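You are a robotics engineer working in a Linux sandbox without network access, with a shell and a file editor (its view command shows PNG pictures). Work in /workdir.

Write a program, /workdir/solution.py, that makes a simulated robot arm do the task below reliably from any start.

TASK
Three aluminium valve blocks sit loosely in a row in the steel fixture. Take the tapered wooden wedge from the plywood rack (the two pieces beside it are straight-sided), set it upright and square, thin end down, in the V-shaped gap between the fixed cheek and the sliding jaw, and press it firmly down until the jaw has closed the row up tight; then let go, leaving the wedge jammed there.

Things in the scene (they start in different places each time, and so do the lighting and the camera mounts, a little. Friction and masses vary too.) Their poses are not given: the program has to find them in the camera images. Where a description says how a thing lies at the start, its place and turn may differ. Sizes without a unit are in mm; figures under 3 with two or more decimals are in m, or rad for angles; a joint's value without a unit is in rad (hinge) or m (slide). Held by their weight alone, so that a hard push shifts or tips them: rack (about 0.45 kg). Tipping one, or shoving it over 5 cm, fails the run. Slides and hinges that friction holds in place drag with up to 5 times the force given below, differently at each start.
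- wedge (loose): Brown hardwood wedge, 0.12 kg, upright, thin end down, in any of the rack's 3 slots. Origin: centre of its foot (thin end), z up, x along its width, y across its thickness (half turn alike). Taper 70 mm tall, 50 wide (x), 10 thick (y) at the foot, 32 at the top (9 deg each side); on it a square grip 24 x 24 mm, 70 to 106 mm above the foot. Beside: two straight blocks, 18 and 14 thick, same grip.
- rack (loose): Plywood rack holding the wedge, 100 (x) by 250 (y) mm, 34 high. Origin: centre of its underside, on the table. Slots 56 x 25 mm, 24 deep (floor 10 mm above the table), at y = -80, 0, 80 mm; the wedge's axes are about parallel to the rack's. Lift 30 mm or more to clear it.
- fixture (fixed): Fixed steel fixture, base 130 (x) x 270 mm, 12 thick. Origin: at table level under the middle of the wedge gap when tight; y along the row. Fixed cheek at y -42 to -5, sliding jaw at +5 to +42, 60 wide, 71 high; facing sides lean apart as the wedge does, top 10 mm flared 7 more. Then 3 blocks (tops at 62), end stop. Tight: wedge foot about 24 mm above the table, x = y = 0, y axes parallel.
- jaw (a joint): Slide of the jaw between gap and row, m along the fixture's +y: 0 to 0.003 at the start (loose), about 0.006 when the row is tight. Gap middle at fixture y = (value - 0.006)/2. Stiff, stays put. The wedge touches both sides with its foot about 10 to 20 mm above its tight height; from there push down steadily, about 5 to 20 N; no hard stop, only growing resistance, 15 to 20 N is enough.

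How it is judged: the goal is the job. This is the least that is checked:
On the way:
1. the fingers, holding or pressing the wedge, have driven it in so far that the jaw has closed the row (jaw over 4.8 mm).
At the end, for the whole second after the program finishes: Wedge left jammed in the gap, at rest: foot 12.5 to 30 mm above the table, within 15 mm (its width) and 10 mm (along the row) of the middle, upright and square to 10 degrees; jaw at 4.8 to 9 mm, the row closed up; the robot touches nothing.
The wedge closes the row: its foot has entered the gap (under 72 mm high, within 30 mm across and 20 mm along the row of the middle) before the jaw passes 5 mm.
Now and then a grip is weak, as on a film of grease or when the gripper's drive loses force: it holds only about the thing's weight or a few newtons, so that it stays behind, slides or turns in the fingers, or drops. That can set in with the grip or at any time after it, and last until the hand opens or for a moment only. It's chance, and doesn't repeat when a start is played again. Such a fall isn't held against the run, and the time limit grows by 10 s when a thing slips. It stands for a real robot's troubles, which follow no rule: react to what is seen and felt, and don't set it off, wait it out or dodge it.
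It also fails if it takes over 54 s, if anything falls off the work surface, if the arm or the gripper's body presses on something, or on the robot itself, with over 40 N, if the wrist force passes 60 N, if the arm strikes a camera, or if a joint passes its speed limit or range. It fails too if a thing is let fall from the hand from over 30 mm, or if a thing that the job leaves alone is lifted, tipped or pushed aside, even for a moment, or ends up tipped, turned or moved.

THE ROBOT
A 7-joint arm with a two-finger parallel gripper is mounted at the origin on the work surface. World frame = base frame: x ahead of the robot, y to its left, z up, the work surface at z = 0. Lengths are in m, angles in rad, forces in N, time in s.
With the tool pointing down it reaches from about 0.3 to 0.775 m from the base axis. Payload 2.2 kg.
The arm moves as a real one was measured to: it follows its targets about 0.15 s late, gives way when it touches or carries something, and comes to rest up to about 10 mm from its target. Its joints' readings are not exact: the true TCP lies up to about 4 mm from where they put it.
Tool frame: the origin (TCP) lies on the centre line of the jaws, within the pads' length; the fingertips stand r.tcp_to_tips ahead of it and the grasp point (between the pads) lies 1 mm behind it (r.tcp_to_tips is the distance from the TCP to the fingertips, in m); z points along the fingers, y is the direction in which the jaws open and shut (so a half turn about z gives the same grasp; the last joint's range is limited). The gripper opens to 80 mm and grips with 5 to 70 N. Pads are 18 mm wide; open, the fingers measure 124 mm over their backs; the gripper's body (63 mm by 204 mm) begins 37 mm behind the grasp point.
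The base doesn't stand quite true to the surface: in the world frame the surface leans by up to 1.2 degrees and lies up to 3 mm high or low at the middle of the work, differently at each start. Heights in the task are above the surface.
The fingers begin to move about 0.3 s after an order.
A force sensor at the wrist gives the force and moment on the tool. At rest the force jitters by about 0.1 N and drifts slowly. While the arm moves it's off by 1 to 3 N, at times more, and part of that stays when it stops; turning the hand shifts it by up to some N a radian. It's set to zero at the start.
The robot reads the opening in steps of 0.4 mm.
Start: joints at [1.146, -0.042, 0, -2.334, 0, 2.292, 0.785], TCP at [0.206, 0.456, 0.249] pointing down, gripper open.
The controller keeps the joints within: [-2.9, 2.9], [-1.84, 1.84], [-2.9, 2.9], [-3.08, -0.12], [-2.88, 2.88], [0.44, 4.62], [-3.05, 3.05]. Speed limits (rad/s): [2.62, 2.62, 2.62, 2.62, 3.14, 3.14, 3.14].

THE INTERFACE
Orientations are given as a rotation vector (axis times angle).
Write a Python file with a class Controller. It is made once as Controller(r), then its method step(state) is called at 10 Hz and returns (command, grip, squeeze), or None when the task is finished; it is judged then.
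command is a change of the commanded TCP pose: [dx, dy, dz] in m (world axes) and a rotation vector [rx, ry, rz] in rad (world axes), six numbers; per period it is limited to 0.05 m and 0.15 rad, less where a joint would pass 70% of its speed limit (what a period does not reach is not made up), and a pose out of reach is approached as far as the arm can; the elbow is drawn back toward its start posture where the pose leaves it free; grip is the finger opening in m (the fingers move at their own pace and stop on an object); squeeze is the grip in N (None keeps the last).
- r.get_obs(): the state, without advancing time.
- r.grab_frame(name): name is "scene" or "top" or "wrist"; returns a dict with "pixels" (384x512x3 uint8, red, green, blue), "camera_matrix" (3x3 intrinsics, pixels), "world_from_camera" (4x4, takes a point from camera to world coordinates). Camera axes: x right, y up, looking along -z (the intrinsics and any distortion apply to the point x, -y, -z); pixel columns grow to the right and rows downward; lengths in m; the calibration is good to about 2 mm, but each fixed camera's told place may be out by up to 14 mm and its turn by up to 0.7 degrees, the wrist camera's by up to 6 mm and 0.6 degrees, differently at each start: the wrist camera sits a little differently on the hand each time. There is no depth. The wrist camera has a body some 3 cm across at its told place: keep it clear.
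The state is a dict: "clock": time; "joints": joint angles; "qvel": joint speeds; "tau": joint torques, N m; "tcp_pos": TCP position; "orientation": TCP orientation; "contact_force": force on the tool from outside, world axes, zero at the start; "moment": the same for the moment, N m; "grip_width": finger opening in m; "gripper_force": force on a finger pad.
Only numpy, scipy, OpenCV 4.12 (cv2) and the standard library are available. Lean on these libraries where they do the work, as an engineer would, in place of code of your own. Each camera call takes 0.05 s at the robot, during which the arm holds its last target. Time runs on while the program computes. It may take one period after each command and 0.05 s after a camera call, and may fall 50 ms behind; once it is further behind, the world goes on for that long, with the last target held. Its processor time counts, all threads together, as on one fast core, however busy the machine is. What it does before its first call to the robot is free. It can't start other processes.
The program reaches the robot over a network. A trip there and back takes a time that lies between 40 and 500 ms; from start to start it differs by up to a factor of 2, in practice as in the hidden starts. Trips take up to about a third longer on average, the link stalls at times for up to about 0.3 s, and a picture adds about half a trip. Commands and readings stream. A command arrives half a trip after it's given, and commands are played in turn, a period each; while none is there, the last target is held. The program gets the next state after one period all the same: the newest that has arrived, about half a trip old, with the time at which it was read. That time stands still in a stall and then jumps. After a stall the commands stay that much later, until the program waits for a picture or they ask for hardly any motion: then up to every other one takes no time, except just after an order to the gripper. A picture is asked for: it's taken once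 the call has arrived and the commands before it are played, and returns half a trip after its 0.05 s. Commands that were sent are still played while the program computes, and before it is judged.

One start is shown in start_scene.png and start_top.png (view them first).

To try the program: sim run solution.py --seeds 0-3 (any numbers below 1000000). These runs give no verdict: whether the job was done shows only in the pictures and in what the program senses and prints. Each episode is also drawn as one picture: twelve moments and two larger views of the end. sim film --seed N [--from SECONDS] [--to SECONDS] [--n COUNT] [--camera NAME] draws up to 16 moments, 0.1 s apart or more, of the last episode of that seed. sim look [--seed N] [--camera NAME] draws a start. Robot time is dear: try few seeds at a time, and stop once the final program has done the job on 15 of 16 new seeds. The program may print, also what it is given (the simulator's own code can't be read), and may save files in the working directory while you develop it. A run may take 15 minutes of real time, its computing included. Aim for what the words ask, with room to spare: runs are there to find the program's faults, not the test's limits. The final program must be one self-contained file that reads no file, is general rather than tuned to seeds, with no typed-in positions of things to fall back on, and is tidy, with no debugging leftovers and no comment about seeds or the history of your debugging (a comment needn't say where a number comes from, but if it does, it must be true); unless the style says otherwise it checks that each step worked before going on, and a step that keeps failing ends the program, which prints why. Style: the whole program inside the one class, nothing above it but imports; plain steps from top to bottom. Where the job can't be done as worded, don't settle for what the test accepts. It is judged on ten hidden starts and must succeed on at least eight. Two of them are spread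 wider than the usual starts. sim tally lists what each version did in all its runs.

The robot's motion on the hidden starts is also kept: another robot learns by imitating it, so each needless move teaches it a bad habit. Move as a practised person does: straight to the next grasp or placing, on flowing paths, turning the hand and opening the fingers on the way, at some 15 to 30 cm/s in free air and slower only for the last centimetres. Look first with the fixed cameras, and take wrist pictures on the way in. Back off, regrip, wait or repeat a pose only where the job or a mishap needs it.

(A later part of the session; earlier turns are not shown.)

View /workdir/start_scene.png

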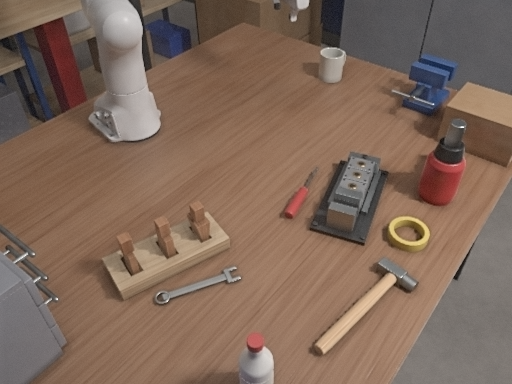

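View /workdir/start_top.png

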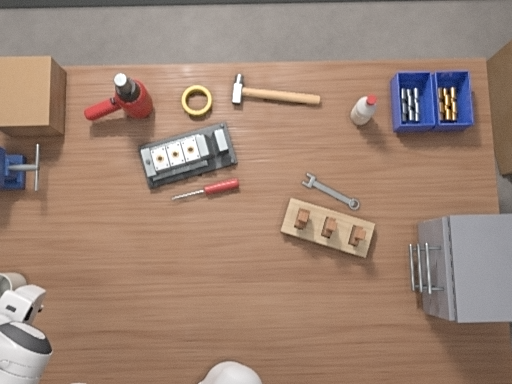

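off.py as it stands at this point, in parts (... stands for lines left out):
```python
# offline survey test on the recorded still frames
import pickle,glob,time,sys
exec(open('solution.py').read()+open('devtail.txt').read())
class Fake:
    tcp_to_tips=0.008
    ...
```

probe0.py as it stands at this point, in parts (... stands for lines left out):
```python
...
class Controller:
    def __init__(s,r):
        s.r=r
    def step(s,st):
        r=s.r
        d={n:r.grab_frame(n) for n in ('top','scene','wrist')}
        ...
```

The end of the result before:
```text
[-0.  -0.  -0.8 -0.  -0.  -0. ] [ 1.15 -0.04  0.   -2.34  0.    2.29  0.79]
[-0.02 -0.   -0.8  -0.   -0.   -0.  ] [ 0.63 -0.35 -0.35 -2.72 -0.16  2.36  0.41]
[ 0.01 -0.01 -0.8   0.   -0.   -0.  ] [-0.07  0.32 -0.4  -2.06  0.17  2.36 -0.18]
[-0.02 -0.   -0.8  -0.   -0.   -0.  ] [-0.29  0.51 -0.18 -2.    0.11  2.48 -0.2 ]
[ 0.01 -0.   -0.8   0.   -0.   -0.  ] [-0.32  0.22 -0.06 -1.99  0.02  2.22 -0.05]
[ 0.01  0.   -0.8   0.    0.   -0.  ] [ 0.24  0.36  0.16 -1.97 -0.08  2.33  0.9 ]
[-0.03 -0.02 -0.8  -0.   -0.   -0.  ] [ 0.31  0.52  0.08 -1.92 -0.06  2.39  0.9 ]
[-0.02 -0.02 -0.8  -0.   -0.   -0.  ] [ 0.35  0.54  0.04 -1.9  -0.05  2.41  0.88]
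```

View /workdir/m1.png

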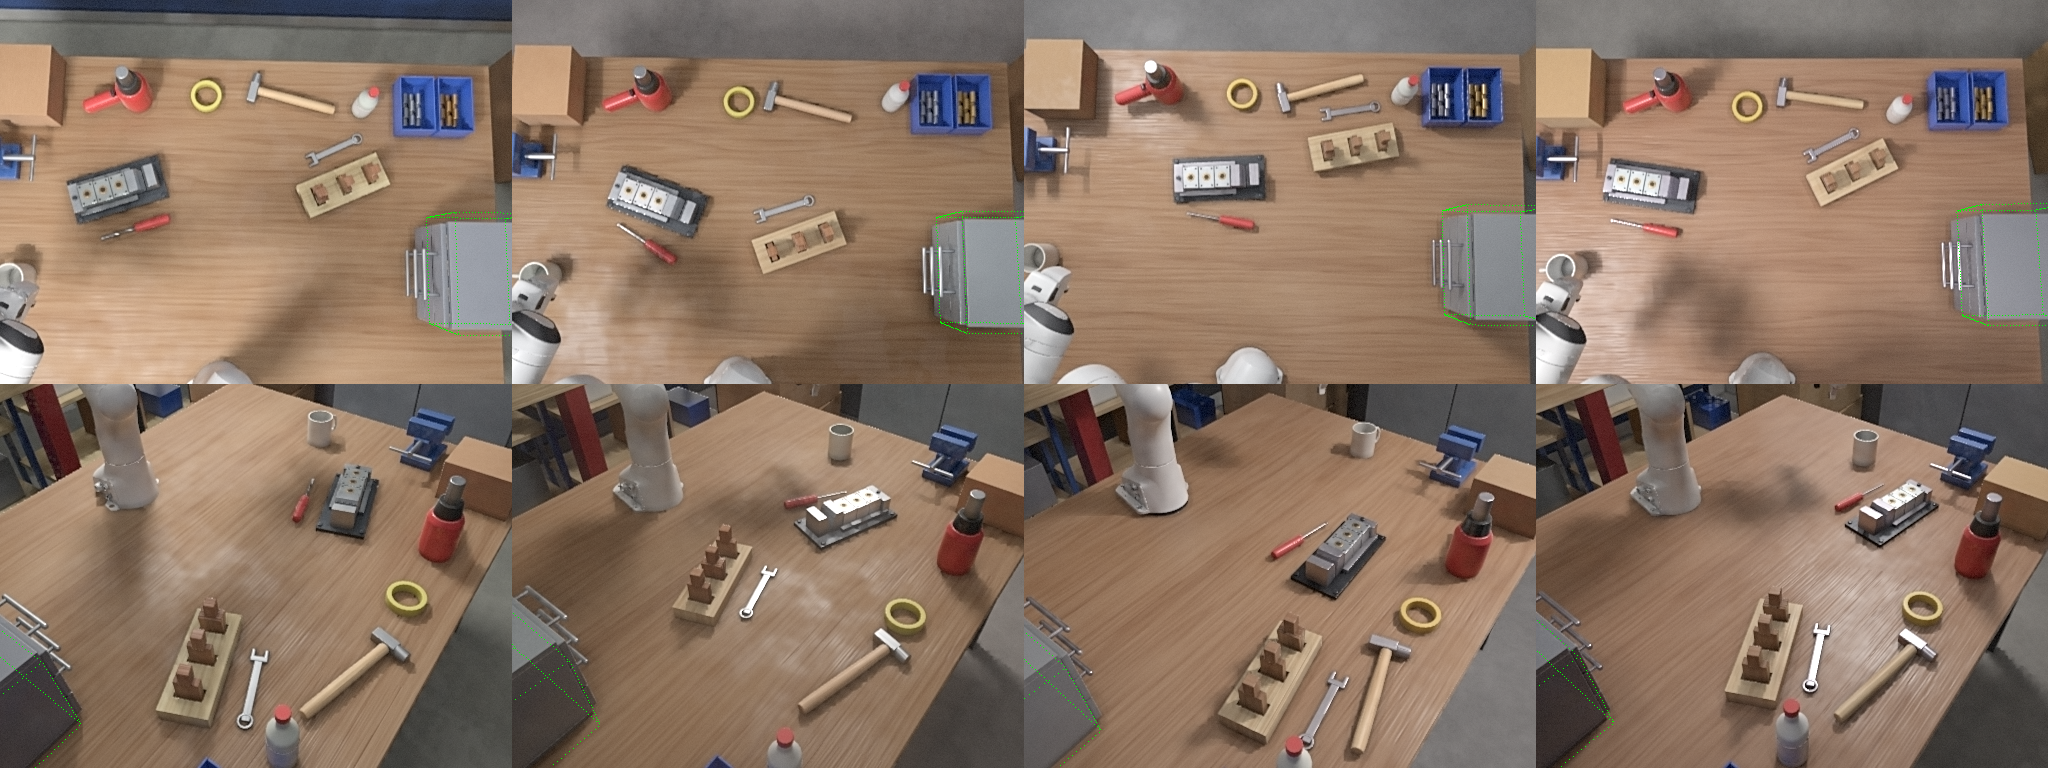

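```bash
cd /workdir; cat > solution.py <<'E'
import cv2
import numpy as np
from scipy.spatial.transform import Rotation as Rot


class Controller:
    """Takes the wedge from the rack and jams it in the fixture.

    The steps are generators that yield one command a period; job() lists them in order.
    Poses are 4x4 matrices in m; the shapes of things are written in mm.
    """

    PERIOD = 0.1
    SLOTS = (-0.08, 0.0, 0.08)
    SLOT_FLOOR = 0.010
    GRASP_HEIGHT = 0.086      # TCP above the wedge's foot
    OPENING = 0.052
    SQUEEZE = 60.0
    HOVER_HEIGHT = 0.110      # wedge's foot above the table for the look at the gap
    TIGHT_HEIGHT = 0.024      # ... when the row is tight
    LOOSE_HEIGHT = 0.028      # ... above which it is not
    PRESS_FORCE = 20.0
    HARD_PRESS_FORCE = 32.0   # for a stiff jaw
    BUMP_FORCE = 15.0

    # Outline of a finger pad as the wrist camera sees it: tool x and z.
    PAD = [(5.9, 7.7), (1.8, 7.5), (1.1, 5.3), (-4.8, 8.2), (-8.9, 6.1), (-9.4, 1.9), (-7.1, -2.8), (-9.3, -2.9), (-10.2, -8.2)]
    # The arm: modified Denavit-Hartenberg a, d and twist in quarter turns; joint ranges.
    LINKS = [(0, 0.333, 0), (0, 0, -1), (0, 0.316, 1), (0.0825, 0, 1), (-0.0825, 0.384, -1), (0, 0, 1), (0.088, 0, 1)]
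    JOINT_RANGES = np.array([(-2.9, 2.9), (-1.84, 1.84), (-2.9, 2.9), (-3.08, -0.12), (-2.88, 2.88), (0.44, 4.62), (-3.05, 3.05)])
    # Edges and faces of a solid, by the numbers of its corners.
    EDGES = [(0, 1), (1, 2), (2, 3), (3, 0), (4, 5), (5, 6), (6, 7), (7, 4), (0, 4), (1, 5), (2, 6), (3, 7)]
    TOP_EDGES = range(4, 8)
    FACES = [(0, 2, 1), (4, 5, 6), (0, 1, 5), (1, 2, 6), (2, 3, 7), (3, 0, 4)]

    class Mishap(Exception):
        """A step went wrong, and can be tried again."""

    class Failure(Exception):
        """The job can't go on."""

    def __init__(self, r):
        cv2.setNumThreads(1)
        self.r = r
        self.grip = 0.08
        self.held = None              # the wedge's pose in the tool frame, while it is held
        self.last_seen = None         # the wedge's last known pose
        self.fixture_measured = False
        self.press_force = self.PRESS_FORCE
        self.bias = np.zeros(6)
        self.build_models()
        self.steps = self.job()

    def step(self, state):
        self.read(state)
        try:
            return next(self.steps, None)
        except self.Failure as why:
            print("Giving up:", why)
            return None

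    def read(self, state):
        self.state = state
        self.tcp = self.pose(state["tcp_pos"], state["orientation"])

    def note(self, *a): pass  #DEV

    # ------------------------------------------------------------------ the job

    def job(self):
        self.commanded = self.tcp
        self.trail = [(self.tcp, self.bias)] * 8
        self.start_joints = self.state["joints"]
        self.calibrate_wrist_camera()
        self.survey()
        wedge = yield from self.approach_rack()
        for _ in range(5):
            try:
                if self.held is None:
                    if wedge is None:
                        wedge = yield from self.find_wedge_again()
                    yield from self.grasp(wedge)
                if wedge is None or not self.square_in_gap(wedge):
                    yield from self.carry()
                    yield from self.enter_gap()
                yield from self.press()
                yield from self.release()
                wedge = yield from self.inspect()
                if self.square_in_gap(wedge) and self.in_fixture(wedge)[2, 3] < self.LOOSE_HEIGHT:
                    print("The wedge is jammed in the gap.")
                    return
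                print("The wedge is not seated yet.")
                self.press_force = self.HARD_PRESS_FORCE
            except self.Mishap as what:
                print("Mishap:", what)
                wedge = None
        raise self.Failure("the wedge is still not seated after five tries")

    def calibrate_wrist_camera(self):
        """Find where the camera really sits on the hand from where it sees the finger pads."""
        view = self.prepare(self.r.grab_frame("wrist"))
        self.told_mount = np.linalg.inv(self.tcp) @ view["world_from_camera"]
        lines = []
        for side in (-1, 1):
            pad = np.insert(np.array(self.PAD) / 1000, 1, side * self.state["grip_width"] / 2, axis=1)
            pad = np.vstack([pad[0] + (0, side * 0.012, 0), pad, pad[-1] + (0, side * 0.007, 0)])
            lines += [self.line(a, b, 0.001) for a, b in zip(pad, pad[1:])]
        hand, quality = self.fit(view, self.tcp, (np.vstack(lines), []), (0.0075, 0.0075, 0.0075, 0, 0, 0),
                                 (0.01, 0.01, 0.01, 0.005, 0.005, 0.005), step=0.0015)
        self.mount = np.linalg.inv(hand) @ view["world_from_camera"] if quality > 0.6 else self.told_mount
        self.note("mount", quality, (self.mount - self.told_mount)[:3, 3] * 1000)  #DEV

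    def survey(self):
        """Find rack and fixture with the fixed cameras, and which slot seems to hold the wedge."""
        top, scene = (self.prepare(self.r.grab_frame(name)) for name in ("top", "scene"))
        light, red, yellow = cv2.split(top["colour"])
        wood_red = np.where(yellow > 0.4 * np.median(yellow), red, np.median(red))
        racks = self.find_rectangles(top, light - 4 * wood_red, 0.034, (0.10, 0.25), self.SLOTS)
        grey = np.clip(1 - (red + yellow) / np.median(red + yellow), 0, 1)
        base = self.find_rectangles(top, grey, 0.012, (0.13, 0.27))[0]
        fixtures = [base @ self.pose(turn=(0, 0, a)) @ self.pose((0, -0.077, 0)) for a in (0, np.pi)]
        self.fixture, _ = self.locate(top, scene, fixtures, self.fixture_model, "fixture")
        self.rack, sightings = self.locate(top, scene, racks, self.rack_model, "rack")
        self.votes = sum(self.tell_pieces(view, T)[0] for view, T in sightings)
        self.note("votes", self.votes)  #DEV

    def approach_rack(self):
        """Go over the likeliest slot and make sure with the wrist camera that it holds the wedge."""
        self.grip = self.OPENING
        for _ in range(4):
            self.slot = int(self.votes.argmax())
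            yield from self.travel(self.hand_at(self.slot_pose(self.slot) @ self.pose((0, 0, 0.18))))
            view = yield from self.look()
            rack, quality = self.fit_on_table(view, self.rack, self.rack_model)
            votes, poses = self.tell_pieces(view, rack)
            self.note("wrist votes", votes, quality, rack[:3, 3], (rack - self.rack)[:3, 3] * 1000)  #DEV
            if quality < 0.5:
                continue
            self.fixture[:2, 3] += (rack - self.rack)[:2, 3]   # the fixed cameras err alike for both
            self.rack = rack
            if votes.argmax() == self.slot and votes[self.slot] > -0.03:
                return poses[self.slot]
            self.votes = self.votes + 3 * votes
        raise self.Failure("the wrist camera does not show the wedge in the rack")

    def grasp(self, wedge):
        self.last_seen = wedge
        goal, self.flip = self.plan_grasp(wedge)
        before = goal @ self.pose((0, 0, -0.05))
        if wedge[2, 2] > 0.9:
            yield from self.travel(goal, [before[:3, 3]], speed=0.15, turn=(0, 0.5), trim=True)
        else:
            if not self.fixture_measured:
                yield from self.measure_fixture()
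            yield from self.travel(self.lifted(before))
            yield from self.travel(goal, [before[:3, 3]], speed=0.12, trim=True)
        rest = self.state["contact_force"]
        for _ in range(20):
            miss = np.abs(np.linalg.inv(goal) @ self.tcp)[:3, 3]
            if np.all(miss < (0.003, 0.003, 0.012)):
                break
            if np.linalg.norm(self.state["contact_force"] - rest) > self.BUMP_FORCE:
                raise self.Mishap("the fingers ran into something")
            yield self.command(goal, trim=True)
        else:
            raise self.Mishap("the hand did not reach the grip")
        self.grip = 0.0
        widths = []
        while len(widths) < 25:
            yield self.command(goal, trim=self.state["grip_width"] > 0.04)
            widths.append(self.state["grip_width"])
            if widths[-1] < 0.03 and (self.state["gripper_force"] > 10 or np.ptp(widths[-4:]) < 0.0005):
                break
        self.note("grasped", widths[-1], self.state["gripper_force"], (np.linalg.inv(goal) @ self.tcp)[:3, 3] * 1000)  #DEV
        if not 0.02 < widths[-1] < 0.028:
            raise self.Mishap("the fingers did not close on the grip")
        self.held = np.linalg.inv(goal) @ wedge
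        self.held[:3, 3] += (np.linalg.inv(self.tcp) @ goal)[:3, 3] * (1, 0, 1)

    def carry(self):
        """Lift the wedge clear, over any piece in the way, and bring it above the gap."""
        start, goal = self.goal, self.hand_in_gap(self.HOVER_HEIGHT)
        wedge = self.tcp @ self.held
        if wedge[2, 2] < 0.9 or start[2, 2] > -0.9:
            yield from self.travel(self.lifted(start), bump=30)
            yield from self.travel(goal, [self.lifted(goal)[:3, 3]], speed=0.2, turn=(0, 0.8))
            return
        way = (goal - start)[:3, 3] * (1, 1, 0)
        distance = np.linalg.norm(way)
        way /= distance + 1e-9
        pieces = [(self.slot_pose(i) - start)[:3, 3] for i in range(3) if i != self.slot]
        ahead = [p @ way for p in pieces if p @ way > 0 and abs(np.cross(p, way)[2]) < 0.08]
        foot_height = self.rack[2, 3] + (0.145 if ahead else self.HOVER_HEIGHT)
        top = start[:3, 3] + (0, 0, foot_height - wedge[2, 3])
        if distance < 0.03:
            yield from self.travel(goal, bump=35)
        else:
            via = [top] + ([top + way * min(max(ahead), distance)] if ahead else [])
            yield from self.travel(goal, via, turn=(0.12 / (distance + 0.12), 1))

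    def enter_gap(self):
        """See how the wedge sits in the fingers and where the gap is, then lower the one into the other."""
        view = yield from self.look()
        slide = 0.006 + 0.018 * np.abs(view["tcp"][2, :3])
        model = self.placed(self.wedge_model, self.held)
        hand, quality = self.fit(view, view["tcp"], model, (slide[0], 0, slide[2], 0, 0.3, 0),
                                 (0.02, 0.002, 0.02, 0.01, 0.3, 0.01), passes=2)
        self.note("held", quality, self.offset(view["tcp"], hand) * 1000)  #DEV
        if quality > 0.45:
            self.held = np.linalg.inv(view["tcp"]) @ hand @ self.held
        view["blockers"] += self.placed(self.wedge_model, view["tcp"] @ self.held)[1]
        if view["tcp"][2, 2] < -0.9:
            self.update_fixture(view)
        via = self.hand_in_gap(0.09)[:3, 3]
        yield from self.travel(self.hand_in_gap(0.05), [via], speed=0.09, turn=(0, 0.5), trim=True, end_speed=0.03, bump=10)

    def press(self):
        """Push down, slower as the force grows and giving way sideways, until the wedge bears the full force."""
        rest = self.free_force
        goal = self.goal
        down = -self.fixture[:3, 2]
        clock = None
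        for _ in range(80):
            force = self.state["contact_force"] - rest
            height = self.in_fixture(self.tcp @ self.held)[2, 3]
            wanted = self.press_force if height < self.LOOSE_HEIGHT + 0.002 else self.HARD_PRESS_FORCE
            self.note("press", self.in_fixture(self.tcp @ self.held)[:3, 3] * 1000, force)  #DEV
            if force[2] > 10 and height > 0.055:
                raise self.Mishap("the wedge caught on the mouth of the gap")
            if force[2] > wanted:
                return
            if height < self.TIGHT_HEIGHT - 0.014:
                print("The fingers slide on the wedge.")
                return
            shift = np.zeros(6)
            if self.state["clock"] != clock:   # no fresh reading, no further push
                shift[:3] = down * np.clip(0.03 * (1.2 - force[2] / wanted), 0.007, 0.03) * self.PERIOD
                shift[:2] += 0.00012 * force[:2] * (force[2] > 6)
            clock = self.state["clock"]
            goal = self.moved(goal, shift)
            yield self.command(goal)
        print("The force does not build up.")

    def release(self):
        """Take the load off, so that the arm doesn't spring, open the fingers and draw the hand back."""
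        pressing = self.goal
        relaxed = self.moved(self.tcp, (0, 0, -0.004, 0, 0, 0))
        for share in (0.25, 0.7, 1):
            yield self.command(self.moved(pressing, share * self.offset(pressing, relaxed)))
        self.last_seen = self.tcp @ self.held
        yield from self.open_fingers()
        if relaxed[2, 2] < -0.9:
            yield from self.travel(relaxed @ self.pose((0, 0, -0.07)))
        else:
            above = self.hand_at(self.facing(self.fixture) @ self.pose((0, 0, 0.2)))
            yield from self.travel(above, [self.apply(relaxed, (0, 0, -0.07))], speed=0.15, turn=(0.25, 1))

    def inspect(self):
        view = yield from self.look()
        wedge, quality = self.fit_in_gap(view)
        self.note("inspect", quality, self.in_fixture(wedge)[:3, 3] * 1000, np.degrees(self.offset(self.fixture, wedge)[3:]))  #DEV
        if quality < 0.55:
            raise self.Mishap("the wedge is not to be seen in the gap")
        return wedge

    # ------------------------------------------------------------------ after a mishap

    def find_wedge_again(self):
        """Look for the wedge where it was last known to be, then over the rack and the fixture."""
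        yield from self.open_fingers()
        lost = self.apply(self.last_seen, (0, 0, 0.05))
        for spot in (lost, self.rack[:3, 3], self.fixture[:3, 3]):
            nearest = min(self.rack, self.fixture, key=lambda T: np.linalg.norm(T[:3, 3] - spot))
            over = self.hand_at(self.pose((spot[0], spot[1], 0.24), (0, 0, self.yaw(self.facing(nearest)))))
            via = [self.apply(self.goal, (0, 0, -0.06)), self.lifted(self.goal)[:3, 3]] if self.goal[2, 3] < 0.15 else []
            yield from self.travel(over, via, speed=0.2, turn=(0.4 * bool(via), 1), bump=35)
            view = yield from self.look()
            wedge, quality = self.find_wedge(view)
            self.note("found", quality, wedge[:3].round(3))  #DEV
            if quality > 0.58:
                return wedge
        raise self.Failure("the wedge is lost")

    def find_wedge(self, view):
        """The wedge's pose in a wrist picture: standing in its slot or in the gap, or else fallen over."""
        fits = []
        if self.in_view(view, self.slot_pose(self.slot)):
            rack, quality = self.fit_on_table(view, self.rack, self.emptied_rack_model(), 0.015)
            if quality > 0.55:
                self.rack = rack
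            blockers = [self.apply(self.rack, s) for s in self.emptied_rack_model()[1]]
            for lean in (-0.16, -0.08, 0, 0.08, 0.16):
                fits.append(self.fit(view, self.slot_pose(self.slot) @ self.pose(turn=(lean, 0, 0)), self.wedge_model,
                                     (0.004, 0.008, 0, 0, 0, 0.06), (0.004, 0.006, 0.001, 0.05, 0.02, 0.08), blockers, 0.002))
        if self.in_view(view, self.fixture):
            fits.append(self.fit_in_gap(view))
        self.note("standing", [f[1] for f in fits])  #DEV
        if not any(quality > 0.66 for _, quality in fits):
            fits += self.fit_fallen(view)
        return max(fits, key=lambda fit: fit[1], default=(np.eye(4), 0))

    def fit_fallen(self, view):
        return []

    def measure_fixture(self):
        yield from self.travel(self.hand_at(self.facing(self.fixture) @ self.pose((0, 0, 0.24))))
        self.update_fixture((yield from self.look()))

    def plan_grasp(self, wedge):
        """The hand's pose on the grip, and the turn about the vertical (0 or a half) with which the wedge goes in.

        A standing wedge is taken from above. A fallen one is taken at a slant, so that
        the hand, slanted the other way, can set it upright.
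        """
        grip = wedge @ self.pose((0, 0, self.GRASP_HEIGHT))
        if wedge[2, 2] > 0.9:
            upright = self.facing(grip)
            return self.hand_at(upright), np.pi * (upright[:3, 0] @ wedge[:3, 0] < 0) + np.pi * (self.fixture[0, 0] < 0)
        fixture_solids = self.placed(self.fixture_model, self.fixture)[1]
        obstacles = fixture_solids + self.placed(self.emptied_rack_model(), self.rack)[1]
        options = []
        for spin in np.arange(4) * np.pi / 2:
            for lean in np.radians((-75, -60, -45, -30, 30, 45, 60, 75)):
                pick = self.hand_at(grip @ self.pose(turn=(0, 0, spin)) @ self.pose(turn=(0, lean, 0)))
                slant = np.arccos(-pick[2, 2])
                if slant > np.radians(56) or abs(pick[2, 1]) > 0.5:
                    continue
                room = min(self.clearance(pick @ self.pose((0, 0, -back)), obstacles) for back in (0, 0.025, 0.05))
                for flip in (0, np.pi):
                    place = self.fixture @ self.pose((0, 0, self.TIGHT_HEIGHT), (0, 0, flip)) @ np.linalg.inv(wedge) @ pick
                    if room > -0.002 and self.clearance(place, fixture_solids) > 0.005:
                        turning = sum(np.linalg.norm(self.offset(A, B)[3:]) for A, B in ((self.tcp, pick), (pick, place)))
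                        options.append((slant ** 2 + lean ** 2 + 0.2 * turning - 50 * min(room, 0.008), pick, place, flip))
        self.note("options", len(options))  #DEV
        for _, pick, place, flip in sorted(options, key=lambda option: option[0]):
            if self.reachable([self.lifted(pick), pick, self.lifted(pick), self.lifted(place), place]):
                self.note("plan", np.degrees(np.arccos(-pick[2, 2])), np.degrees(np.arccos(-place[2, 2])), pick[:3, 2], place[:3, 2], "cam", pick[2, 0])  #DEV
                return pick, flip
        raise self.Failure("the wedge has fallen where the hand can't take it")

    def clearance(self, hand, solids):
        """Least distance from the open hand to the table and to the solids."""
        points = self.apply(hand, self.hand_points)
        gaps = [(points @ normals.T - levels).max(1).min() for normals, levels in map(self.planes, solids)]
        return min(points[:, 2].min() - self.table_height(hand[:3, 3]), *gaps)

    def table_height(self, point):
        """Height of the table near a point, between what was seen under the rack and under the fixture."""
        a, b = self.rack[:3, 3], self.fixture[:3, 3]
        share = np.clip((point - a)[:2] @ (b - a)[:2] / np.sum((b - a)[:2] ** 2), 0, 1)
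        return a[2] + share * (b[2] - a[2])

    def reachable(self, poses):
        """Whether the arm can follow straight moves through the poses with its joints well inside their ranges."""
        q, start = self.state["joints"].copy(), self.tcp
        for end in poses:
            move = self.offset(start, end)
            n = int(max(np.linalg.norm(move[:3]) / 0.03, np.linalg.norm(move[3:]) / 0.12)) + 1
            for share in [*np.arange(1, n + 1) / n, 1]:
                T, J = self.kinematics(q)
                inverse = J.T @ np.linalg.inv(J @ J.T + 1e-4 * np.eye(6))
                dq = inverse @ self.offset(T, self.moved(start, share * move))
                q += dq + 0.1 * (np.eye(7) - inverse @ J) @ (self.start_joints - q)
                margin = np.minimum(q - self.JOINT_RANGES[:, 0], self.JOINT_RANGES[:, 1] - q)
                if margin.min() < 0.12 or q[3] > -0.6 or np.abs(dq).max() > 0.35:
                    return False
            start = end
        return True

    def kinematics(self, q):
        T, frames = np.eye(4), []
        for (a, d, twist), angle in zip(self.LINKS, q):
            T = T @ self.pose((a, 0, 0), (twist * np.pi / 2, 0, 0)) @ self.pose((0, 0, d), (0, 0, angle))
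            frames.append(T)
        T = T @ self.pose((0, 0, 0.2112), (0, 0, -np.pi / 4))
        axes, origins = np.array(frames)[:, :3, 2], np.array(frames)[:, :3, 3]
        return T, np.hstack([np.cross(axes, T[:3, 3] - origins), axes]).T

    # ------------------------------------------------------------------ moving

    @property
    def goal(self):
        return self.trail[-1][0]

    def command(self, goal, trim=False):
        """The command that takes the hand to goal. With trim, the arm's standing error is learnt and made up for."""
        if self.held is not None:
            if self.state["grip_width"] < 0.018:
                self.held = None
                raise self.Mishap("the wedge slipped out of the fingers")
            self.last_seen = self.tcp @ self.held
        if trim:
            # The arm lags, so it is compared with the nearest of its recent goals, across their line.
            errors = np.array([self.offset(self.tcp, T) for T, _ in self.trail])
            error = errors[np.linalg.norm(errors[:, :3], axis=1).argmin()]
            way = (self.goal - self.trail[0][0])[:3, 3]
            if np.linalg.norm(way) > 0.003:
                error[:3] -= way * (error[:3] @ way) / (way @ way)
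            limit = np.repeat((0.015, 0.05), 3)
            self.bias = np.clip(self.bias + 0.35 * (self.trail[-5][1] + error - self.bias), -limit, limit)
        self.trail = self.trail[1:] + [(goal, self.bias)]
        target = self.moved(goal, self.bias)
        change = self.offset(self.commanded, target)
        self.commanded = target
        return change, self.grip, self.SQUEEZE

    def travel(self, goal, via=(), speed=0.28, turn=(0, 1), trim=False, end_speed=0.0, bump=BUMP_FORCE):
        """Move on a flowing path: straight lines by way of the via points, with rounded corners.

        The hand turns over the given share of the path. A force above bump is a mishap.
        """
        start, rest = self.goal, self.state["contact_force"]
        corners = np.array([start[:3, 3], *via, goal[:3, 3]])
        points = [corners[0]]
        t = np.linspace(0, 1, 12)[:, None]
        for before, corner, after in zip(corners, corners[1:], corners[2:]):
            a, b = (corner + (p - corner) * min(0.5, 0.06 / (np.linalg.norm(p - corner) + 1e-9)) for p in (before, after))
            points.extend((1 - t) ** 2 * a + 2 * t * (1 - t) * corner + t ** 2 * b)
        points = np.array(points + [corners[-1]])
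        along = np.r_[0, np.cumsum(np.linalg.norm(np.diff(points, axis=0), axis=1) + 1e-9)]
        rotation = np.r_[0, 0, 0, self.offset(start, goal)[3:]]
        ramp = 0.3 + speed
        duration = ramp + max(along[-1] / speed, np.linalg.norm(rotation) / (turn[1] - turn[0]) / 0.8)
        times = (np.arange(np.ceil(duration / self.PERIOD)) + 0.5) * self.PERIOD
        pace = self.ease(times / ramp) * np.maximum(self.ease(times[::-1] / ramp), end_speed / speed)
        for share in np.cumsum(pace) / pace.sum():
            if np.linalg.norm(self.state["contact_force"] - rest) > bump:
                raise self.Mishap("the hand ran into something")
            T = self.moved(start, rotation * self.ease((share - turn[0]) / (turn[1] - turn[0])))
            T[:3, 3] = [np.interp(share * along[-1], along, axis) for axis in points.T]
            yield self.command(T, trim)

    def open_fingers(self):
        self.held = None
        self.grip = self.OPENING
        if self.goal[2, 3] < 0.15:   # they may be round the wedge: don't move before they are clear of it
            for _ in range(20):
                if self.state["grip_width"] > 0.025:
                    return
                yield self.command(self.goal)
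            raise self.Failure("the fingers do not open")

    def look(self):
        """A wrist picture, with the camera's pose corrected and the fingers as things that hide others."""
        yield self.command(self.goal)
        view = self.prepare(self.r.grab_frame("wrist"))
        self.read(self.r.get_obs())
        self.free_force = self.state["contact_force"]
        view["tcp"] = view["world_from_camera"] @ np.linalg.inv(self.told_mount)
        view["world_from_camera"] = view["tcp"] @ self.mount
        view["blockers"] = [self.apply(view["tcp"], s) for s in self.fingers(self.state["grip_width"])]
        self.note("look", self.offset(self.goal, view["tcp"]) * 1000)  #DEV
        return view

    # ------------------------------------------------------------------ places

    def slot_pose(self, i):
        return self.rack @ self.pose((0, self.SLOTS[i], self.SLOT_FLOOR))

    def in_fixture(self, T):
        return np.linalg.inv(self.fixture) @ T

    def square_in_gap(self, wedge):
        T = self.in_fixture(wedge)
        aligned = min(abs(T[0, 0]), T[2, 2]) > np.cos(np.radians(7))
        return aligned and abs(T[0, 3]) < 0.011 and abs(T[1, 3]) < 0.008 and T[2, 3] < 0.055

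    def hand_in_gap(self, height):
        """The hand's pose that has the wedge upright over the middle of the loose gap, its foot at this height."""
        return self.fixture @ self.pose((0, -0.001, height), (0, 0, self.flip)) @ np.linalg.inv(self.held)

    def hand_at(self, T):
        """The hand's pose that points down T's z axis at T's origin, the jaws along its y."""
        return T @ self.pose(turn=(np.pi, 0, 0))

    def facing(self, T):
        """T or its half turn about z, whichever has its x axis pointing ahead."""
        return T @ self.pose(turn=(0, 0, np.pi * (T[0, 0] < 0)))

    def lifted(self, hand):
        """The same pose at a height where the hand can turn and travel freely with the wedge."""
        return self.moved(hand, (0, 0, 0.24 - hand[2, 3], 0, 0, 0))

    # ------------------------------------------------------------------ the things in the pictures

    def build_models(self):
        """A model is a list of edge points and the solids that can hide them."""
        grip = self.solid((-12, 12), (-12, 12), (70, 106))
        taper = self.solid((-25, 25), (-5, 5), (0, 70), (-16, 16))
        self.wedge_model = self.outline([taper, grip], 0.003), [taper, grip]
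        blocks = [self.solid((-25, 25), (-half, half), (0, 70)) for half in (9, 7)]
        self.block_models = [(self.outline([block, grip], 0.003), [block, grip]) for block in blocks]

        slab = self.solid((-50, 50), (-125, 125), (0, 34))
        slots = [self.solid((-28, 28), (1000 * y - 12.5, 1000 * y + 12.5), (10, 34)) for y in self.SLOTS]
        pieces = [s + (0, y, self.SLOT_FLOOR) for y in self.SLOTS for s in (blocks[0], grip)]
        edges = [self.outline([slab], 0.006), self.outline(slots + pieces[1::2], 0.006, self.TOP_EDGES)]
        self.rack_model = np.vstack(edges), [slab] + pieces

        base = self.solid((-65, 65), (-58, 212), (0, 12))
        cheek = self.solid((-30, 30), (-42, -3), (12, 71), (-42, -18))
        jaw = self.solid((-30, 30), (3, 40), (12, 71), (16, 40))
        row = self.solid((-30, 30), (42, 172), (12, 62))
        stop = self.solid((-39, 39), (173, 198), (12, 62))
        rails = [self.solid(x, (30, 190), (12, 32)) for x in ((-48, -35), (35, 48))]
        edges = [self.outline([base, stop] + rails, 0.006, self.TOP_EDGES), self.outline([cheek], 0.003, self.TOP_EDGES),
                 self.outline([jaw, row], 0.005, (5, 7))]
        self.fixture_model = np.vstack(edges), [base, cheek, jaw, row, stop] + rails

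        body = self.solid((-31, 31), (-102, 102), (-105, -38))
        camera = self.solid((46, 86), (-25, 15), (-103, -63))
        wrist = self.solid((-45, 45), (-45, 45), (-250, -105))
        parts = self.fingers(self.OPENING) + [body, camera, wrist]
        sections = [s + 0.5 * k * (np.roll(s, shift, 0) - s) for s in parts for k, shift in ((0, 0), (0.5, 4))]
        self.hand_points = np.vstack([self.outline(sections, 0.012)[:, :3], *parts])

    def fingers(self, opening):
        half = opening * 500
        finger = [self.solid((-9, 9), (half - 1, half + 16), (-12, 8)),
                  self.solid((-12, 12), (half + 5, half + 30), (-45, -10), (half + 5, half + 18))]
        return finger + [s * (-1, -1, 1) for s in finger]

    def emptied_rack_model(self):
        """The rack without a piece in the wedge's slot."""
        edges, solids = self.rack_model
        elsewhere = lambda points: (np.abs(points[..., 1] - self.SLOTS[self.slot]) > 0.02) | (points[..., 2] < 0.04)
        return edges[elsewhere(edges)], [s for s in solids if elsewhere(s.mean(0))]

    def find_rectangles(self, view, feature, height, size, spots=()):
        """Likely poses of a rectangle in which feature is higher than on all four sides and at the spots on its long axis."""
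        cell, n, ahead = 0.006, 200, 0.5
        u, v = (np.indices((n, n), np.float32) - n / 2) * cell
        pixels = self.project(view, np.dstack([u + ahead, v, np.full_like(u, height)])).astype(np.float32)
        plan = cv2.remap(feature.astype(np.float32), pixels, None, cv2.INTER_LINEAR, borderMode=cv2.BORDER_REPLICATE)
        w, l = size
        found = []
        for angle in np.radians(np.arange(-90, 90, 6)):
            c, s = float(np.cos(angle)), float(np.sin(angle))
            x, y = u * c - v * s, u * s + v * c
            turned = cv2.remap(plan, y / cell + n / 2, x / cell + n / 2, cv2.INTER_LINEAR, borderMode=cv2.BORDER_REPLICATE)

            def mean(x0, y0, dx, dy):
                box = cv2.blur(turned, (int(dy / cell) | 1, int(dx / cell) | 1))
                return np.roll(box, (-round(x0 / cell), -round(y0 / cell)), (0, 1))

            steps = [mean(k * (w / 2 - 0.012), 0, 0.015, l) - mean(k * (w / 2 + 0.012), 0, 0.015, l) for k in (-1, 1)]
            steps += [mean(0, k * (l / 2 - 0.012), w, 0.015) - mean(0, k * (l / 2 + 0.012), w, 0.015) for k in (-1, 1)]
            steps += [(mean(0.04, p, 0.015, 0.03) + mean(-0.04, p, 0.015, 0.03)) / 2 - mean(0, p, 0.04, 0.025) for p in spots]
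            score = np.min(steps, 0) + 0.3 * np.mean(steps, 0)
            reach = np.hypot(x + ahead, y)
            score[(reach < 0.25) | (reach > 0.82) | (np.hypot(u, v) > 0.52)] = -1
            best = np.unravel_index(score.argmax(), score.shape)
            found.append((score[best], self.pose((x[best] + ahead, y[best], 0), (0, 0, angle))))
        poses = []
        for _, T in sorted(found, key=lambda item: -item[0]):
            if all(np.linalg.norm(T[:3, 3] - P[:3, 3]) > 0.05 for P in poses):
                poses.append(T)
        return poses[:3]

    def locate(self, top, scene, guesses, model, name):
        """Fit a model in both fixed cameras; returns the mean pose and each camera's own."""
        sigma = (0.02, 0.02, 0.003, 0.01, 0.01, 0.1)
        fits = [self.fit(top, T, model, (0.006, 0.006, 0, 0, 0, 0.06), sigma) for T in guesses]
        above, quality = max(fits, key=lambda fit: fit[1])
        if quality < 0.5:
            raise self.Failure(f"the top camera does not show the {name}")
        aside, quality = self.fit(scene, above, model, (0.045, 0.045, 0, 0, 0, 0), sigma)
        sightings = [(top, above), (scene, aside)] if quality > 0.55 else [(top, above)]
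        x, y, _ = np.mean([T[:3, 3] for _, T in sightings], 0)
        self.note(name, np.array([f[1] for f in fits]), quality, np.array([x, y, self.yaw(above)]))  #DEV
        return self.pose((x, y, 0), (0, 0, self.yaw(above))), sightings

    def tell_pieces(self, view, rack):
        """For each slot: how much better the wedge fits there than a straight block does, and the wedge's pose."""
        votes, poses = [], []
        for y in self.SLOTS:
            slot = rack @ self.pose((0, y, self.SLOT_FLOOR))
            slab, *pieces = self.rack_model[1]
            blockers = [self.apply(rack, s) for s in [slab] + [p for p in pieces if abs(p[:, 1].mean() - y) > 0.02]]
            fits = [self.fit(view, slot, model, (0.002, 0.003, 0, 0, 0, 0), (0.002, 0.002, 0.001, 0.01, 0.005, 0.03), blockers, 0.001)
                    for model in [self.wedge_model] + self.block_models]
            whole = self.in_view(view, slot @ self.pose((0, 0, 0.09)))
            votes.append(fits[0][1] - max(fits[1][1], fits[2][1]) if whole else -0.03)
            poses.append(fits[0][0])
        return np.array(votes), poses

    def fit_on_table(self, view, T, model, reach=0.03):
        return self.fit(view, T, model, (reach, reach, 0, 0, 0, 0.03), (0.02, 0.02, 0.008, 0.012, 0.012, 0.1))

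    def update_fixture(self, view):
        fixture, quality = self.fit_on_table(view, self.fixture, self.fixture_model, 0.012 if self.fixture_measured else 0.03)
        self.note("fixture", quality, (fixture - self.fixture)[:3, 3] * 1000, np.degrees(self.offset(self.fixture, fixture)[3:]))  #DEV
        if quality < 0.45:
            raise self.Mishap("the wrist camera does not show the fixture")
        self.fixture, self.fixture_measured = fixture, True

    def fit_in_gap(self, view):
        """The pose of a wedge that stands in the gap, at any depth; the fixture is measured in the same picture."""
        seated = self.fixture @ self.pose((0, 0, self.TIGHT_HEIGHT + 0.008))
        self.update_fixture(dict(view, blockers=view["blockers"] + self.placed(self.wedge_model, seated)[1]))
        seated = self.facing(self.fixture) @ self.pose((0, 0, self.TIGHT_HEIGHT + 0.008))
        return self.fit(view, seated, self.wedge_model, (0.015, 0.003, 0.015, 0, 0.18, 0), (0.01, 0.003, 0.015, 0.02, 0.15, 0.02),
                        self.placed(self.fixture_model, self.fixture)[1], passes=2)

    # ------------------------------------------------------------------ fitting edge models to pictures

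    def prepare(self, frame):
        """Adds log brightness, redness and yellowness to a camera frame, and their slopes."""
        view = dict(frame, blockers=[])
        log = cv2.log(cv2.GaussianBlur(frame["pixels"].astype(np.float32), (0, 0), 0.7) + 15)
        view["colour"] = cv2.transform(log, np.float32([[0, 1, 0], [1, -1, 0], [0, 1, -1]]))
        weighted = cv2.transform(view["colour"], np.diag(np.float32([1, 4, 2])))
        view["slopes"] = [cv2.Sobel(weighted, -1, *axis, scale=1 / 8) for axis in ((1, 0), (0, 1))]
        return view

    def fit(self, view, T, model, reach, sigma, blockers=(), step=0.003, passes=1):
        """Search around pose T for a model and refine it; returns the pose and how well the picture bears it out (0 to 1).

        reach and sigma say how far to search and how far the pose may stray: x, y, z and turns about them, in T's frame.
        """
        found = T
        for n in range(passes + 1):
            edges = self.visible(view, found, model, blockers)
            if len(edges) < 30:
                return T, 0.0
            if n < passes:
                found, _ = self.search(view, found, edges, np.array(reach) / 3 ** n, step / 2 ** n)
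        found = self.refine(view, found, edges, sigma, T)
        self.note(None, view, found, edges)  #DEV
        uv, normal = self.in_image(view, found, edges)
        nearby = uv[:, None] + np.array([-0.75, 0, 0.75])[:, None] * normal[:, None]
        return found, float(self.contrast(view, nearby, normal).max(1).mean())

    def search(self, view, T, edges, reach, step):
        """The best of a grid of poses around T, and its score."""
        edges = edges[::len(edges) // 150 + 1]
        axes = [np.arange(-round(r / s), round(r / s) + 1) * s for r, s in zip(reach, np.repeat((step, 0.03), 3))]
        grid = np.stack(np.meshgrid(*axes), -1).reshape(-1, 6)
        uv, normal = self.in_image(view, T, edges)
        shifted = uv[:, None] + (self.jacobian(view, T, edges) @ grid.T).transpose(0, 2, 1)
        scores = self.contrast(view, shifted, normal).mean(0)
        best = grid[scores.argmax()]
        return T @ self.pose(best[:3], best[3:]), scores.max()

    def refine(self, view, T, edges, sigma, prior):
        """Pull a model's edges onto the nearest in the picture, by robust least squares."""
        stiffness = 1 / np.square(sigma)
        for width in (3, 2, 1.5, 1):
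            offsets = np.arange(-2 * width, 2 * width + 0.1, 0.25)
            uv, normal = self.in_image(view, T, edges)
            c = self.contrast(view, uv[:, None] + offsets[:, None] * normal[:, None], normal)
            peak = np.pad((c[:, 1:-1] >= c[:, :-2]) & (c[:, 1:-1] > c[:, 2:]), ((0, 0), (1, 1)))
            merit = peak * c * np.exp(-0.5 * (offsets / width) ** 2)
            shift, weight = offsets[merit.argmax(1)], merit.max(1)
            J = np.einsum("nk,nkd->nd", normal, self.jacobian(view, T, edges))
            strayed = self.offset(np.eye(4), np.linalg.inv(prior) @ T)
            d = np.zeros(6)
            for _ in range(4):
                w = 0.5 * weight / (1 + (2 * (shift - J @ d) / width) ** 2)
                d = np.linalg.solve(J.T @ (w[:, None] * J) + np.diag(stiffness), J.T @ (w * shift) - stiffness * strayed)
            T = T @ self.pose(d[:3], d[3:])
        return T

    @staticmethod
    def contrast(view, uv, normal):
        """How much the pixels uv (N x M x 2) look like edges with the given normals (N x 2), from 0 to 1."""
        du, dv = (cv2.remap(s, uv.astype(np.float32), None, cv2.INTER_LINEAR) for s in view["slopes"])
        nu, nv = normal.astype(np.float32).T[..., None, None]
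        across, along = (np.sqrt(np.einsum("nmc,nmc->nm", s, s)) for s in (du * nu + dv * nv, dv * nu - du * nv))
        c = np.maximum(across - 0.5 * along, 0)
        return c / (c + 0.05)

    def in_image(self, view, T, edges):
        """Pixels and unit normals of a model's edge points."""
        uv = self.project(view, self.apply(T, edges[:, :3]))
        along = self.project(view, self.apply(T, edges[:, :3] + 1e-4 * edges[:, 3:])) - uv
        along /= np.linalg.norm(along, axis=1)[:, None] + 1e-12
        return uv, along[:, ::-1] * (1, -1)

    def jacobian(self, view, T, edges):
        """How the edge points move in the picture with the six parts of the pose (N x 2 x 6)."""
        points = edges[:, :3]
        moves = [np.broadcast_to(axis, points.shape) for axis in np.eye(3)] + [np.cross(axis, points) for axis in np.eye(3)]
        uv = self.project(view, self.apply(T, points))
        return (self.project(view, self.apply(T, points + 1e-4 * np.array(moves))) - uv).transpose(1, 2, 0) / 1e-4

    def visible(self, view, T, model, blockers=()):
        """The model's edge points that are in the picture and neither behind nor inside a solid."""
        edges, solids = model
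        points = self.apply(T, edges[:, :3])
        rays = view["world_from_camera"][:3, 3] - points
        keep = self.in_picture(view, points)
        for corners in [*(self.apply(T, s) for s in solids), *blockers, *view["blockers"]]:
            normals, levels = self.planes(corners)
            rate = rays @ normals.T + 1e-12
            crossing = (levels - 0.0002 - points @ normals.T) / rate
            keep &= np.where(rate < 0, crossing, 0).max(1).clip(0) >= np.where(rate > 0, crossing, 1).min(1).clip(max=1)
        return edges[keep]

    def in_picture(self, view, points, margin=4):
        uv = self.project(view, points)
        return np.all((uv > margin) & (uv < np.array(view["colour"].shape[1::-1]) - 1 - margin), -1)

    def in_view(self, view, T):
        return self.in_picture(view, T[:3, 3], 30)

    @staticmethod
    def project(view, points):
        T, K = view["world_from_camera"], view["camera_matrix"]
        c = (points - T[:3, 3]) @ T[:3, :3]
        depth = np.maximum(-c[..., 2], 1e-3)
        return np.stack([K[0, 2] + K[0, 0] * c[..., 0] / depth, K[1, 2] - K[1, 1] * c[..., 1] / depth], -1)

    # ------------------------------------------------------------------ geometry

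    @staticmethod
    def pose(position=(0, 0, 0), turn=(0, 0, 0)):
        T = np.eye(4)
        T[:3, :3] = cv2.Rodrigues(np.array(turn, float))[0]
        T[:3, 3] = position
        return T

    @staticmethod
    def apply(T, points):
        return np.asarray(points) @ T[:3, :3].T + T[:3, 3]

    @staticmethod
    def offset(A, B):
        """Shift and turn, in world axes, that take pose A to pose B."""
        return np.r_[B[:3, 3] - A[:3, 3], Rot.from_matrix(B[:3, :3] @ A[:3, :3].T).as_rotvec()]

    def moved(self, T, offset):
        result = self.pose(turn=offset[3:]) @ T
        result[:3, 3] = T[:3, 3] + offset[:3]
        return result

    @staticmethod
    def yaw(T):
        return np.arctan2(T[1, 0], T[0, 0])

    @staticmethod
    def ease(x):
        x = np.clip(x, 0, 1)
        return x * x * (3 - 2 * x)

    @staticmethod
    def solid(x, y, z, y_top=None):
        """The eight corners (m) of a block given by its ranges in mm; y_top makes it taper."""
        rings = [(y, z[0]), (y_top or y, z[1])]
        return np.array([(x[i], ys[j], h) for ys, h in rings for i, j in ((0, 0), (1, 0), (1, 1), (0, 1))]) / 1000

    def planes(self, corners):
        """Outward normals of a solid's faces, and the faces' levels along them."""
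        a, b, c = corners[np.array(self.FACES).T]
        normals = np.cross(b - a, c - a)
        normals /= np.linalg.norm(normals, axis=1)[:, None]
        return normals, np.sum(normals * a, 1)

    @staticmethod
    def line(a, b, spacing):
        """Points from a to b, each with the line's direction (N x 6)."""
        length = np.linalg.norm(b - a)
        n = max(1, round(length / spacing))
        return np.hstack([a + np.outer((np.arange(n) + 0.5) / n, b - a), np.tile((b - a) / length, (n, 1))])

    def outline(self, solids, spacing, which=range(12)):
        return np.vstack([self.line(*corners[list(self.EDGES[k])], spacing) for corners in solids for k in which])

    def placed(self, model, T):
        edges, solids = model
        return np.hstack([self.apply(T, edges[:, :3]), edges[:, 3:] @ T[:3, :3].T]), [self.apply(T, s) for s in solids]
E
mv solution.py work.py
python3 - <<'E'
s=open('devtail.txt').read()
a=s.index("    def note(");b=s.index("    def step(s,st)")
s=s[:a]+'''    def note(s,tag,*val):
        if tag=='press': s.pl=getattr(s,'pl',[])+[val]; return
        if getattr(s,'pl',None):
            print('   press n=%d'%len(s.pl),[(round(p[2],1),round(f[2],1)) for p,f in s.pl[::3]],'end',*s.pl[-1]); s.pl=[]
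        if tag: print('%.1f'%s.state['clock'],tag,*[('%.2f'%v if isinstance(v,float) else str(v).replace('\\n',' ')) for v in val])
        else:
            view,T,e=val; s.draws.append((len(s.r.frames),None,[s.project(view,s.apply(T,e[:,:3]))]))
    def find_wedge(s,view):
        s.ctx.append(dict(view={k:v for k,v in view.items() if k not in('colour','slopes')},rack=s.rack,fixture=s.fixture,slot=s.slot,fm=s.fixture_measured,state=s.state,last=s.last_seen,q0=s.start_joints))
        return _C.find_wedge(s,view)
'''+s[b:]
s=s.replace("s.log=[];","s.ctx=[];s.log=[];").replace("s.trail[-1]","s.goal")
s=s.replace("            print('key',k)\n","            print('key',k)\n            if s.ctx: pickle.dump(s.ctx,open('/workdir/data/c_%s_%d.pkl'%(k,time.time()%1e5),'wb'))\n")
open('devtail.txt','w').write(s)
E
cat > go.sh <<'E'
cat work.py devtail.txt $2 > dev.py; sim run dev.py --seeds $1
E
sed -i 's/solution.py/work.py/' off.py; python3 off.py | grep -E "votes|cpu|mount|Trace|Err" | paste - - - ; bash go.sh 2-5
```

```text
0.0 mount 0.88 [1.405 3.23  0.208]	0.0 votes [-0.068 -0.113  0.11 ]	cpu 1.066169803
0.0 mount 0.85 [ 2.274 -2.903  1.047]	0.0 votes [-0.075 -0.03  -0.071]	cpu 0.9713241569999997
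0.0 mount 0.80 [-1.493 -1.165  1.803]	0.0 votes [-0.047 -0.021  0.129]	cpu 0.90449695
0.0 mount 0.80 [-5.194 -1.833 -2.931]	0.0 votes [-0.052 -0.023  0.096]	cpu 0.920416285
0.0 mount 0.84 [-1.977 -0.853 -5.581]	0.0 votes [ 0.098 -0.099 -0.078]	cpu 0.9112972379999995
0.0 mount 0.81 [ 3.701 -1.564 -1.263]	0.0 votes [-0.096 -0.04   0.097]	cpu 1.0290075660000007
0.0 mount 0.84 [-1.224 -3.086  3.836]	0.0 votes [-0.095 -0.1    0.023]	cpu 0.9284240929999994
0.0 mount 0.86 [0.413 1.582 0.57 ]	0.0 votes [-0.096 -0.141  0.085]	cpu 1.073166102
0.0 mount 0.84 [-1.033  0.937  0.877]	0.0 votes [ 0.151 -0.114 -0.074]	cpu 0.9388141489999988
0.0 mount 0.79 [-0.744 -3.148  1.043]	0.0 votes [-0.11   0.075 -0.067]	cpu 0.9476843880000008
0.0 mount 0.78 [ 2.893 -1.738 -1.239]	0.0 votes [-0.114  0.026 -0.113]	cpu 1.1132162749999992
0.0 mount 0.85 [-3.212 -0.455  3.034]	0.0 votes [ 0.083 -0.112 -0.063]	cpu 0.8726803470000011
0.0 mount 0.85 [ 2.822  2.78  -3.661]	0.0 votes [ 0.119 -0.085 -0.127]	cpu 0.8175620699999993
0.0 mount 0.84 [-1.008 -3.272  2.499]	0.0 votes [-0.045  0.093 -0.071]	cpu 0.9971087389999997
seed 2: ran (17.92 s, 0.52 s of it while the program computed)
  peaks (forces smoothed over 0.04 s; joint_speed as a share of its limit): {'wrist_N': 28.83, 'joint_speed': 0.23}
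  printed:
    0.0 mount 0.80 [ 3.677 -1.464 -1.053]
    0.0 fixture [0.752 0.665] 0.79 [ 0.544  0.084 -0.292]
    0.0 rack [0.752 0.347 0.303] 0.71 [ 0.467 -0.287 -0.655]
    0.0 votes [-0.09  -0.042  0.097]
    5.6 look [ -3.07    0.215  -0.697 -26.87   -9.786  -8.61 ]
    5.6 wrist votes [-0.03  -0.163  0.166] 0.78 [ 0.465 -0.293 -0.001] [-1.9   -6.353 -1.042]
    8.2 grasped 0.02 59.01 [ 3.938 -2.397 -0.68 ]
    10.8 look [ -3.549  -1.536  -1.752   7.999 -15.068  17.866]
    10.8 held 0.68 [ 1.4   -0.926  1.615  8.479 68.168 -0.948]
    10.8 fixture 0.76 [ 0.577 -3.366  0.481] [ 0.291 -0.017  0.226]
       press n=19 [(74.7, -0.7), (54.2, -0.2), (46.1, -0.2), (41.7, 3.7), (33.2, 4.3), (31.7, 12.6), (29.7, 21.3)] end [ 4.34  -1.128 29.748] [-4.051 -1.831 21.343]
    16.4 look [ 10.396   0.244  -2.23  -12.737 -34.127   1.072]
    16.4 fixture 0.76 [ 0.415 -0.314  0.444] [ 0.433 -0.494 -0.001]
    16.4 inspect 0.75 [ 4.119  0.055 22.193] [-0.571 -1.882 -0.178]
    The wedge is jammed in the gap.
    key 6534
seed 3: ran (17.24 s, 0.45 s of it while the program computed)
  peaks (forces smoothed over 0.04 s; joint_speed as a share of its limit): {'wrist_N': 26.5, 'joint_speed': 0.3}
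  printed:
    0.0 mount 0.80 [-1.507 -1.156  1.804]
    0.0 fixture [0.769 0.661] 0.76 [0.562 0.014 0.059]
    0.0 rack [0.765 0.446 0.302] 0.70 [ 0.653 -0.299  0.191]
    0.0 votes [-0.05  -0.022  0.141]
    5.4 look [ -4.041   0.167  -0.685 -24.209 -13.967 -12.841]
    5.4 wrist votes [-0.03  -0.175  0.139] 0.71 [ 0.651 -0.292  0.001] [-1.243  6.54   0.802]
    7.8 grasped 0.02 59.96 [1.844 1.337 0.71 ]
    10.1 look [ 4.241 -0.699 -4.43   3.992 12.046  7.135]
    10.1 held 0.66 [ -1.42   -0.251  -1.325   5.634 -21.499   0.118]
    10.1 fixture 0.78 [-1.004  4.084 -0.73 ] [ 0.35  -0.689 -0.482]
       press n=22 [(71.7, -0.1), (55.0, 0.1), (50.1, 0.4), (39.8, 1.1), (31.2, 1.9), (24.2, 5.7), (23.0, 12.9), (22.8, 20.4)] end [-2.584 -1.495 22.757] [-6.24  -1.37  20.372]
    15.8 look [  7.182   0.433   1.81   -3.065 -40.567   1.205]
    15.8 fixture 0.80 [ 0.569  0.056 -0.111] [ 0.386 -0.46   0.121]
    15.8 inspect 0.66 [-2.592  0.031 24.134] [-0.131  0.965 -0.057]
    The wedge is jammed in the gap.
    key 5891
seed 4: ran (17.95 s, 0.45 s of it while the program computed)
  peaks (forces smoothed over 0.04 s; joint_speed as a share of its limit): {'wrist_N': 23.33, 'joint_speed': 0.33}
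  printed:
    0.0 mount 0.84 [-1.931 -0.85  -5.594]
    0.0 fixture [0.768 0.674] 0.72 [ 0.58   0.193 -0.304]
    0.0 rack [0.715 0.365 0.328] 0.66 [ 0.665 -0.143  0.071]
    0.0 votes [ 0.103 -0.114 -0.079]
    5.6 look [ -4.454   0.349  -0.644 -22.247 -14.596 -13.717]
    5.6 wrist votes [ 0.057 -0.197 -0.03 ] 0.70 [ 0.675 -0.15   0.004] [10.787 -6.878  3.855]
    7.9 grasped 0.02 59.59 [ 3.026  1.578 -1.939]
    10.9 look [ 1.981 -1.972 -2.168 -1.509 11.548 11.08 ]
    10.9 held 0.65 [ 0.333 -0.226 -1.27   2.383 -6.576 -1.119]
    10.9 fixture 0.73 [0.852 2.141 0.988] [0.277 0.474 0.461]
       press n=22 [(67.7, 0.1), (51.7, 0.6), (46.0, 0.4), (37.2, 1.9), (29.1, 2.5), (26.5, 8.7), (24.6, 15.4), (23.8, 21.0)] end [ 1.    -0.308 23.804] [-3.428  0.329 21.045]
    16.5 look [  8.252   1.755  -0.508   4.834 -38.322   0.506]
    16.5 fixture 0.75 [ 0.37  -0.043  0.166] [ 0.135 -0.019 -0.049]
    16.5 inspect 0.60 [ 0.901 -0.642 22.231] [-0.659 -0.156 -0.077]
    The wedge is jammed in the gap.
    key 6076
seed 5: ran (17.35 s, 0.41 s of it while the program computed)
  peaks (forces smoothed over 0.04 s; joint_speed as a share of its limit): {'wrist_N': 24.35, 'joint_speed': 0.36}
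  printed:
    0.0 mount 0.81 [-5.067 -1.944 -3.091]
    0.0 fixture [0.786 0.695] 0.82 [ 0.539  0.248 -0.158]
    0.0 rack [0.769 0.405 0.287] 0.75 [ 0.589 -0.267  0.443]
    0.0 votes [-0.045 -0.029  0.108]
    5.1 look [ -2.993  -0.146  -0.398 -25.006 -13.556 -11.224]
    5.1 wrist votes [-0.03  -0.134  0.086] 0.76 [ 0.589 -0.265 -0.003] [ 0.428  2.6   -2.986]
    7.4 grasped 0.02 59.90 [ 4.115  1.672 -0.952]
    10.4 look [  0.756  -1.477  -1.977  23.265 -28.468  19.936]
    10.4 held 0.68 [-1.096 -0.244 -2.609  4.973 -3.371 -0.001]
    10.4 fixture 0.71 [ 0.629 -2.744  2.625] [-0.487  0.184  0.29 ]
       press n=21 [(66.9, -0.7), (52.9, -0.6), (45.5, 0.7), (40.5, 4.0), (31.6, 4.1), (26.1, 8.7), (25.8, 16.7)] end [-0.326  0.448 25.516] [-4.757 -0.518 21.089]
    15.8 look [  8.172   2.001  -1.13   -9.668 -12.531   0.87 ]
    15.8 fixture 0.78 [0.622 1.839 1.123] [ 0.029 -0.271  0.098]
    15.8 inspect 0.64 [ 0.331 -1.67  20.355] [ 0.52  -0.465  0.121]
    The wedge is jammed in the gap.
    key 9736
seed 2 drawn, picture: /workdir/pics/film_22_2.png
seed 3 drawn, picture: /workdir/pics/film_22_3.png
seed 4 drawn, picture: /workdir/pics/film_22_4.png
seed 5 drawn, picture: /workdir/pics/film_22_5.png
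4 run
```

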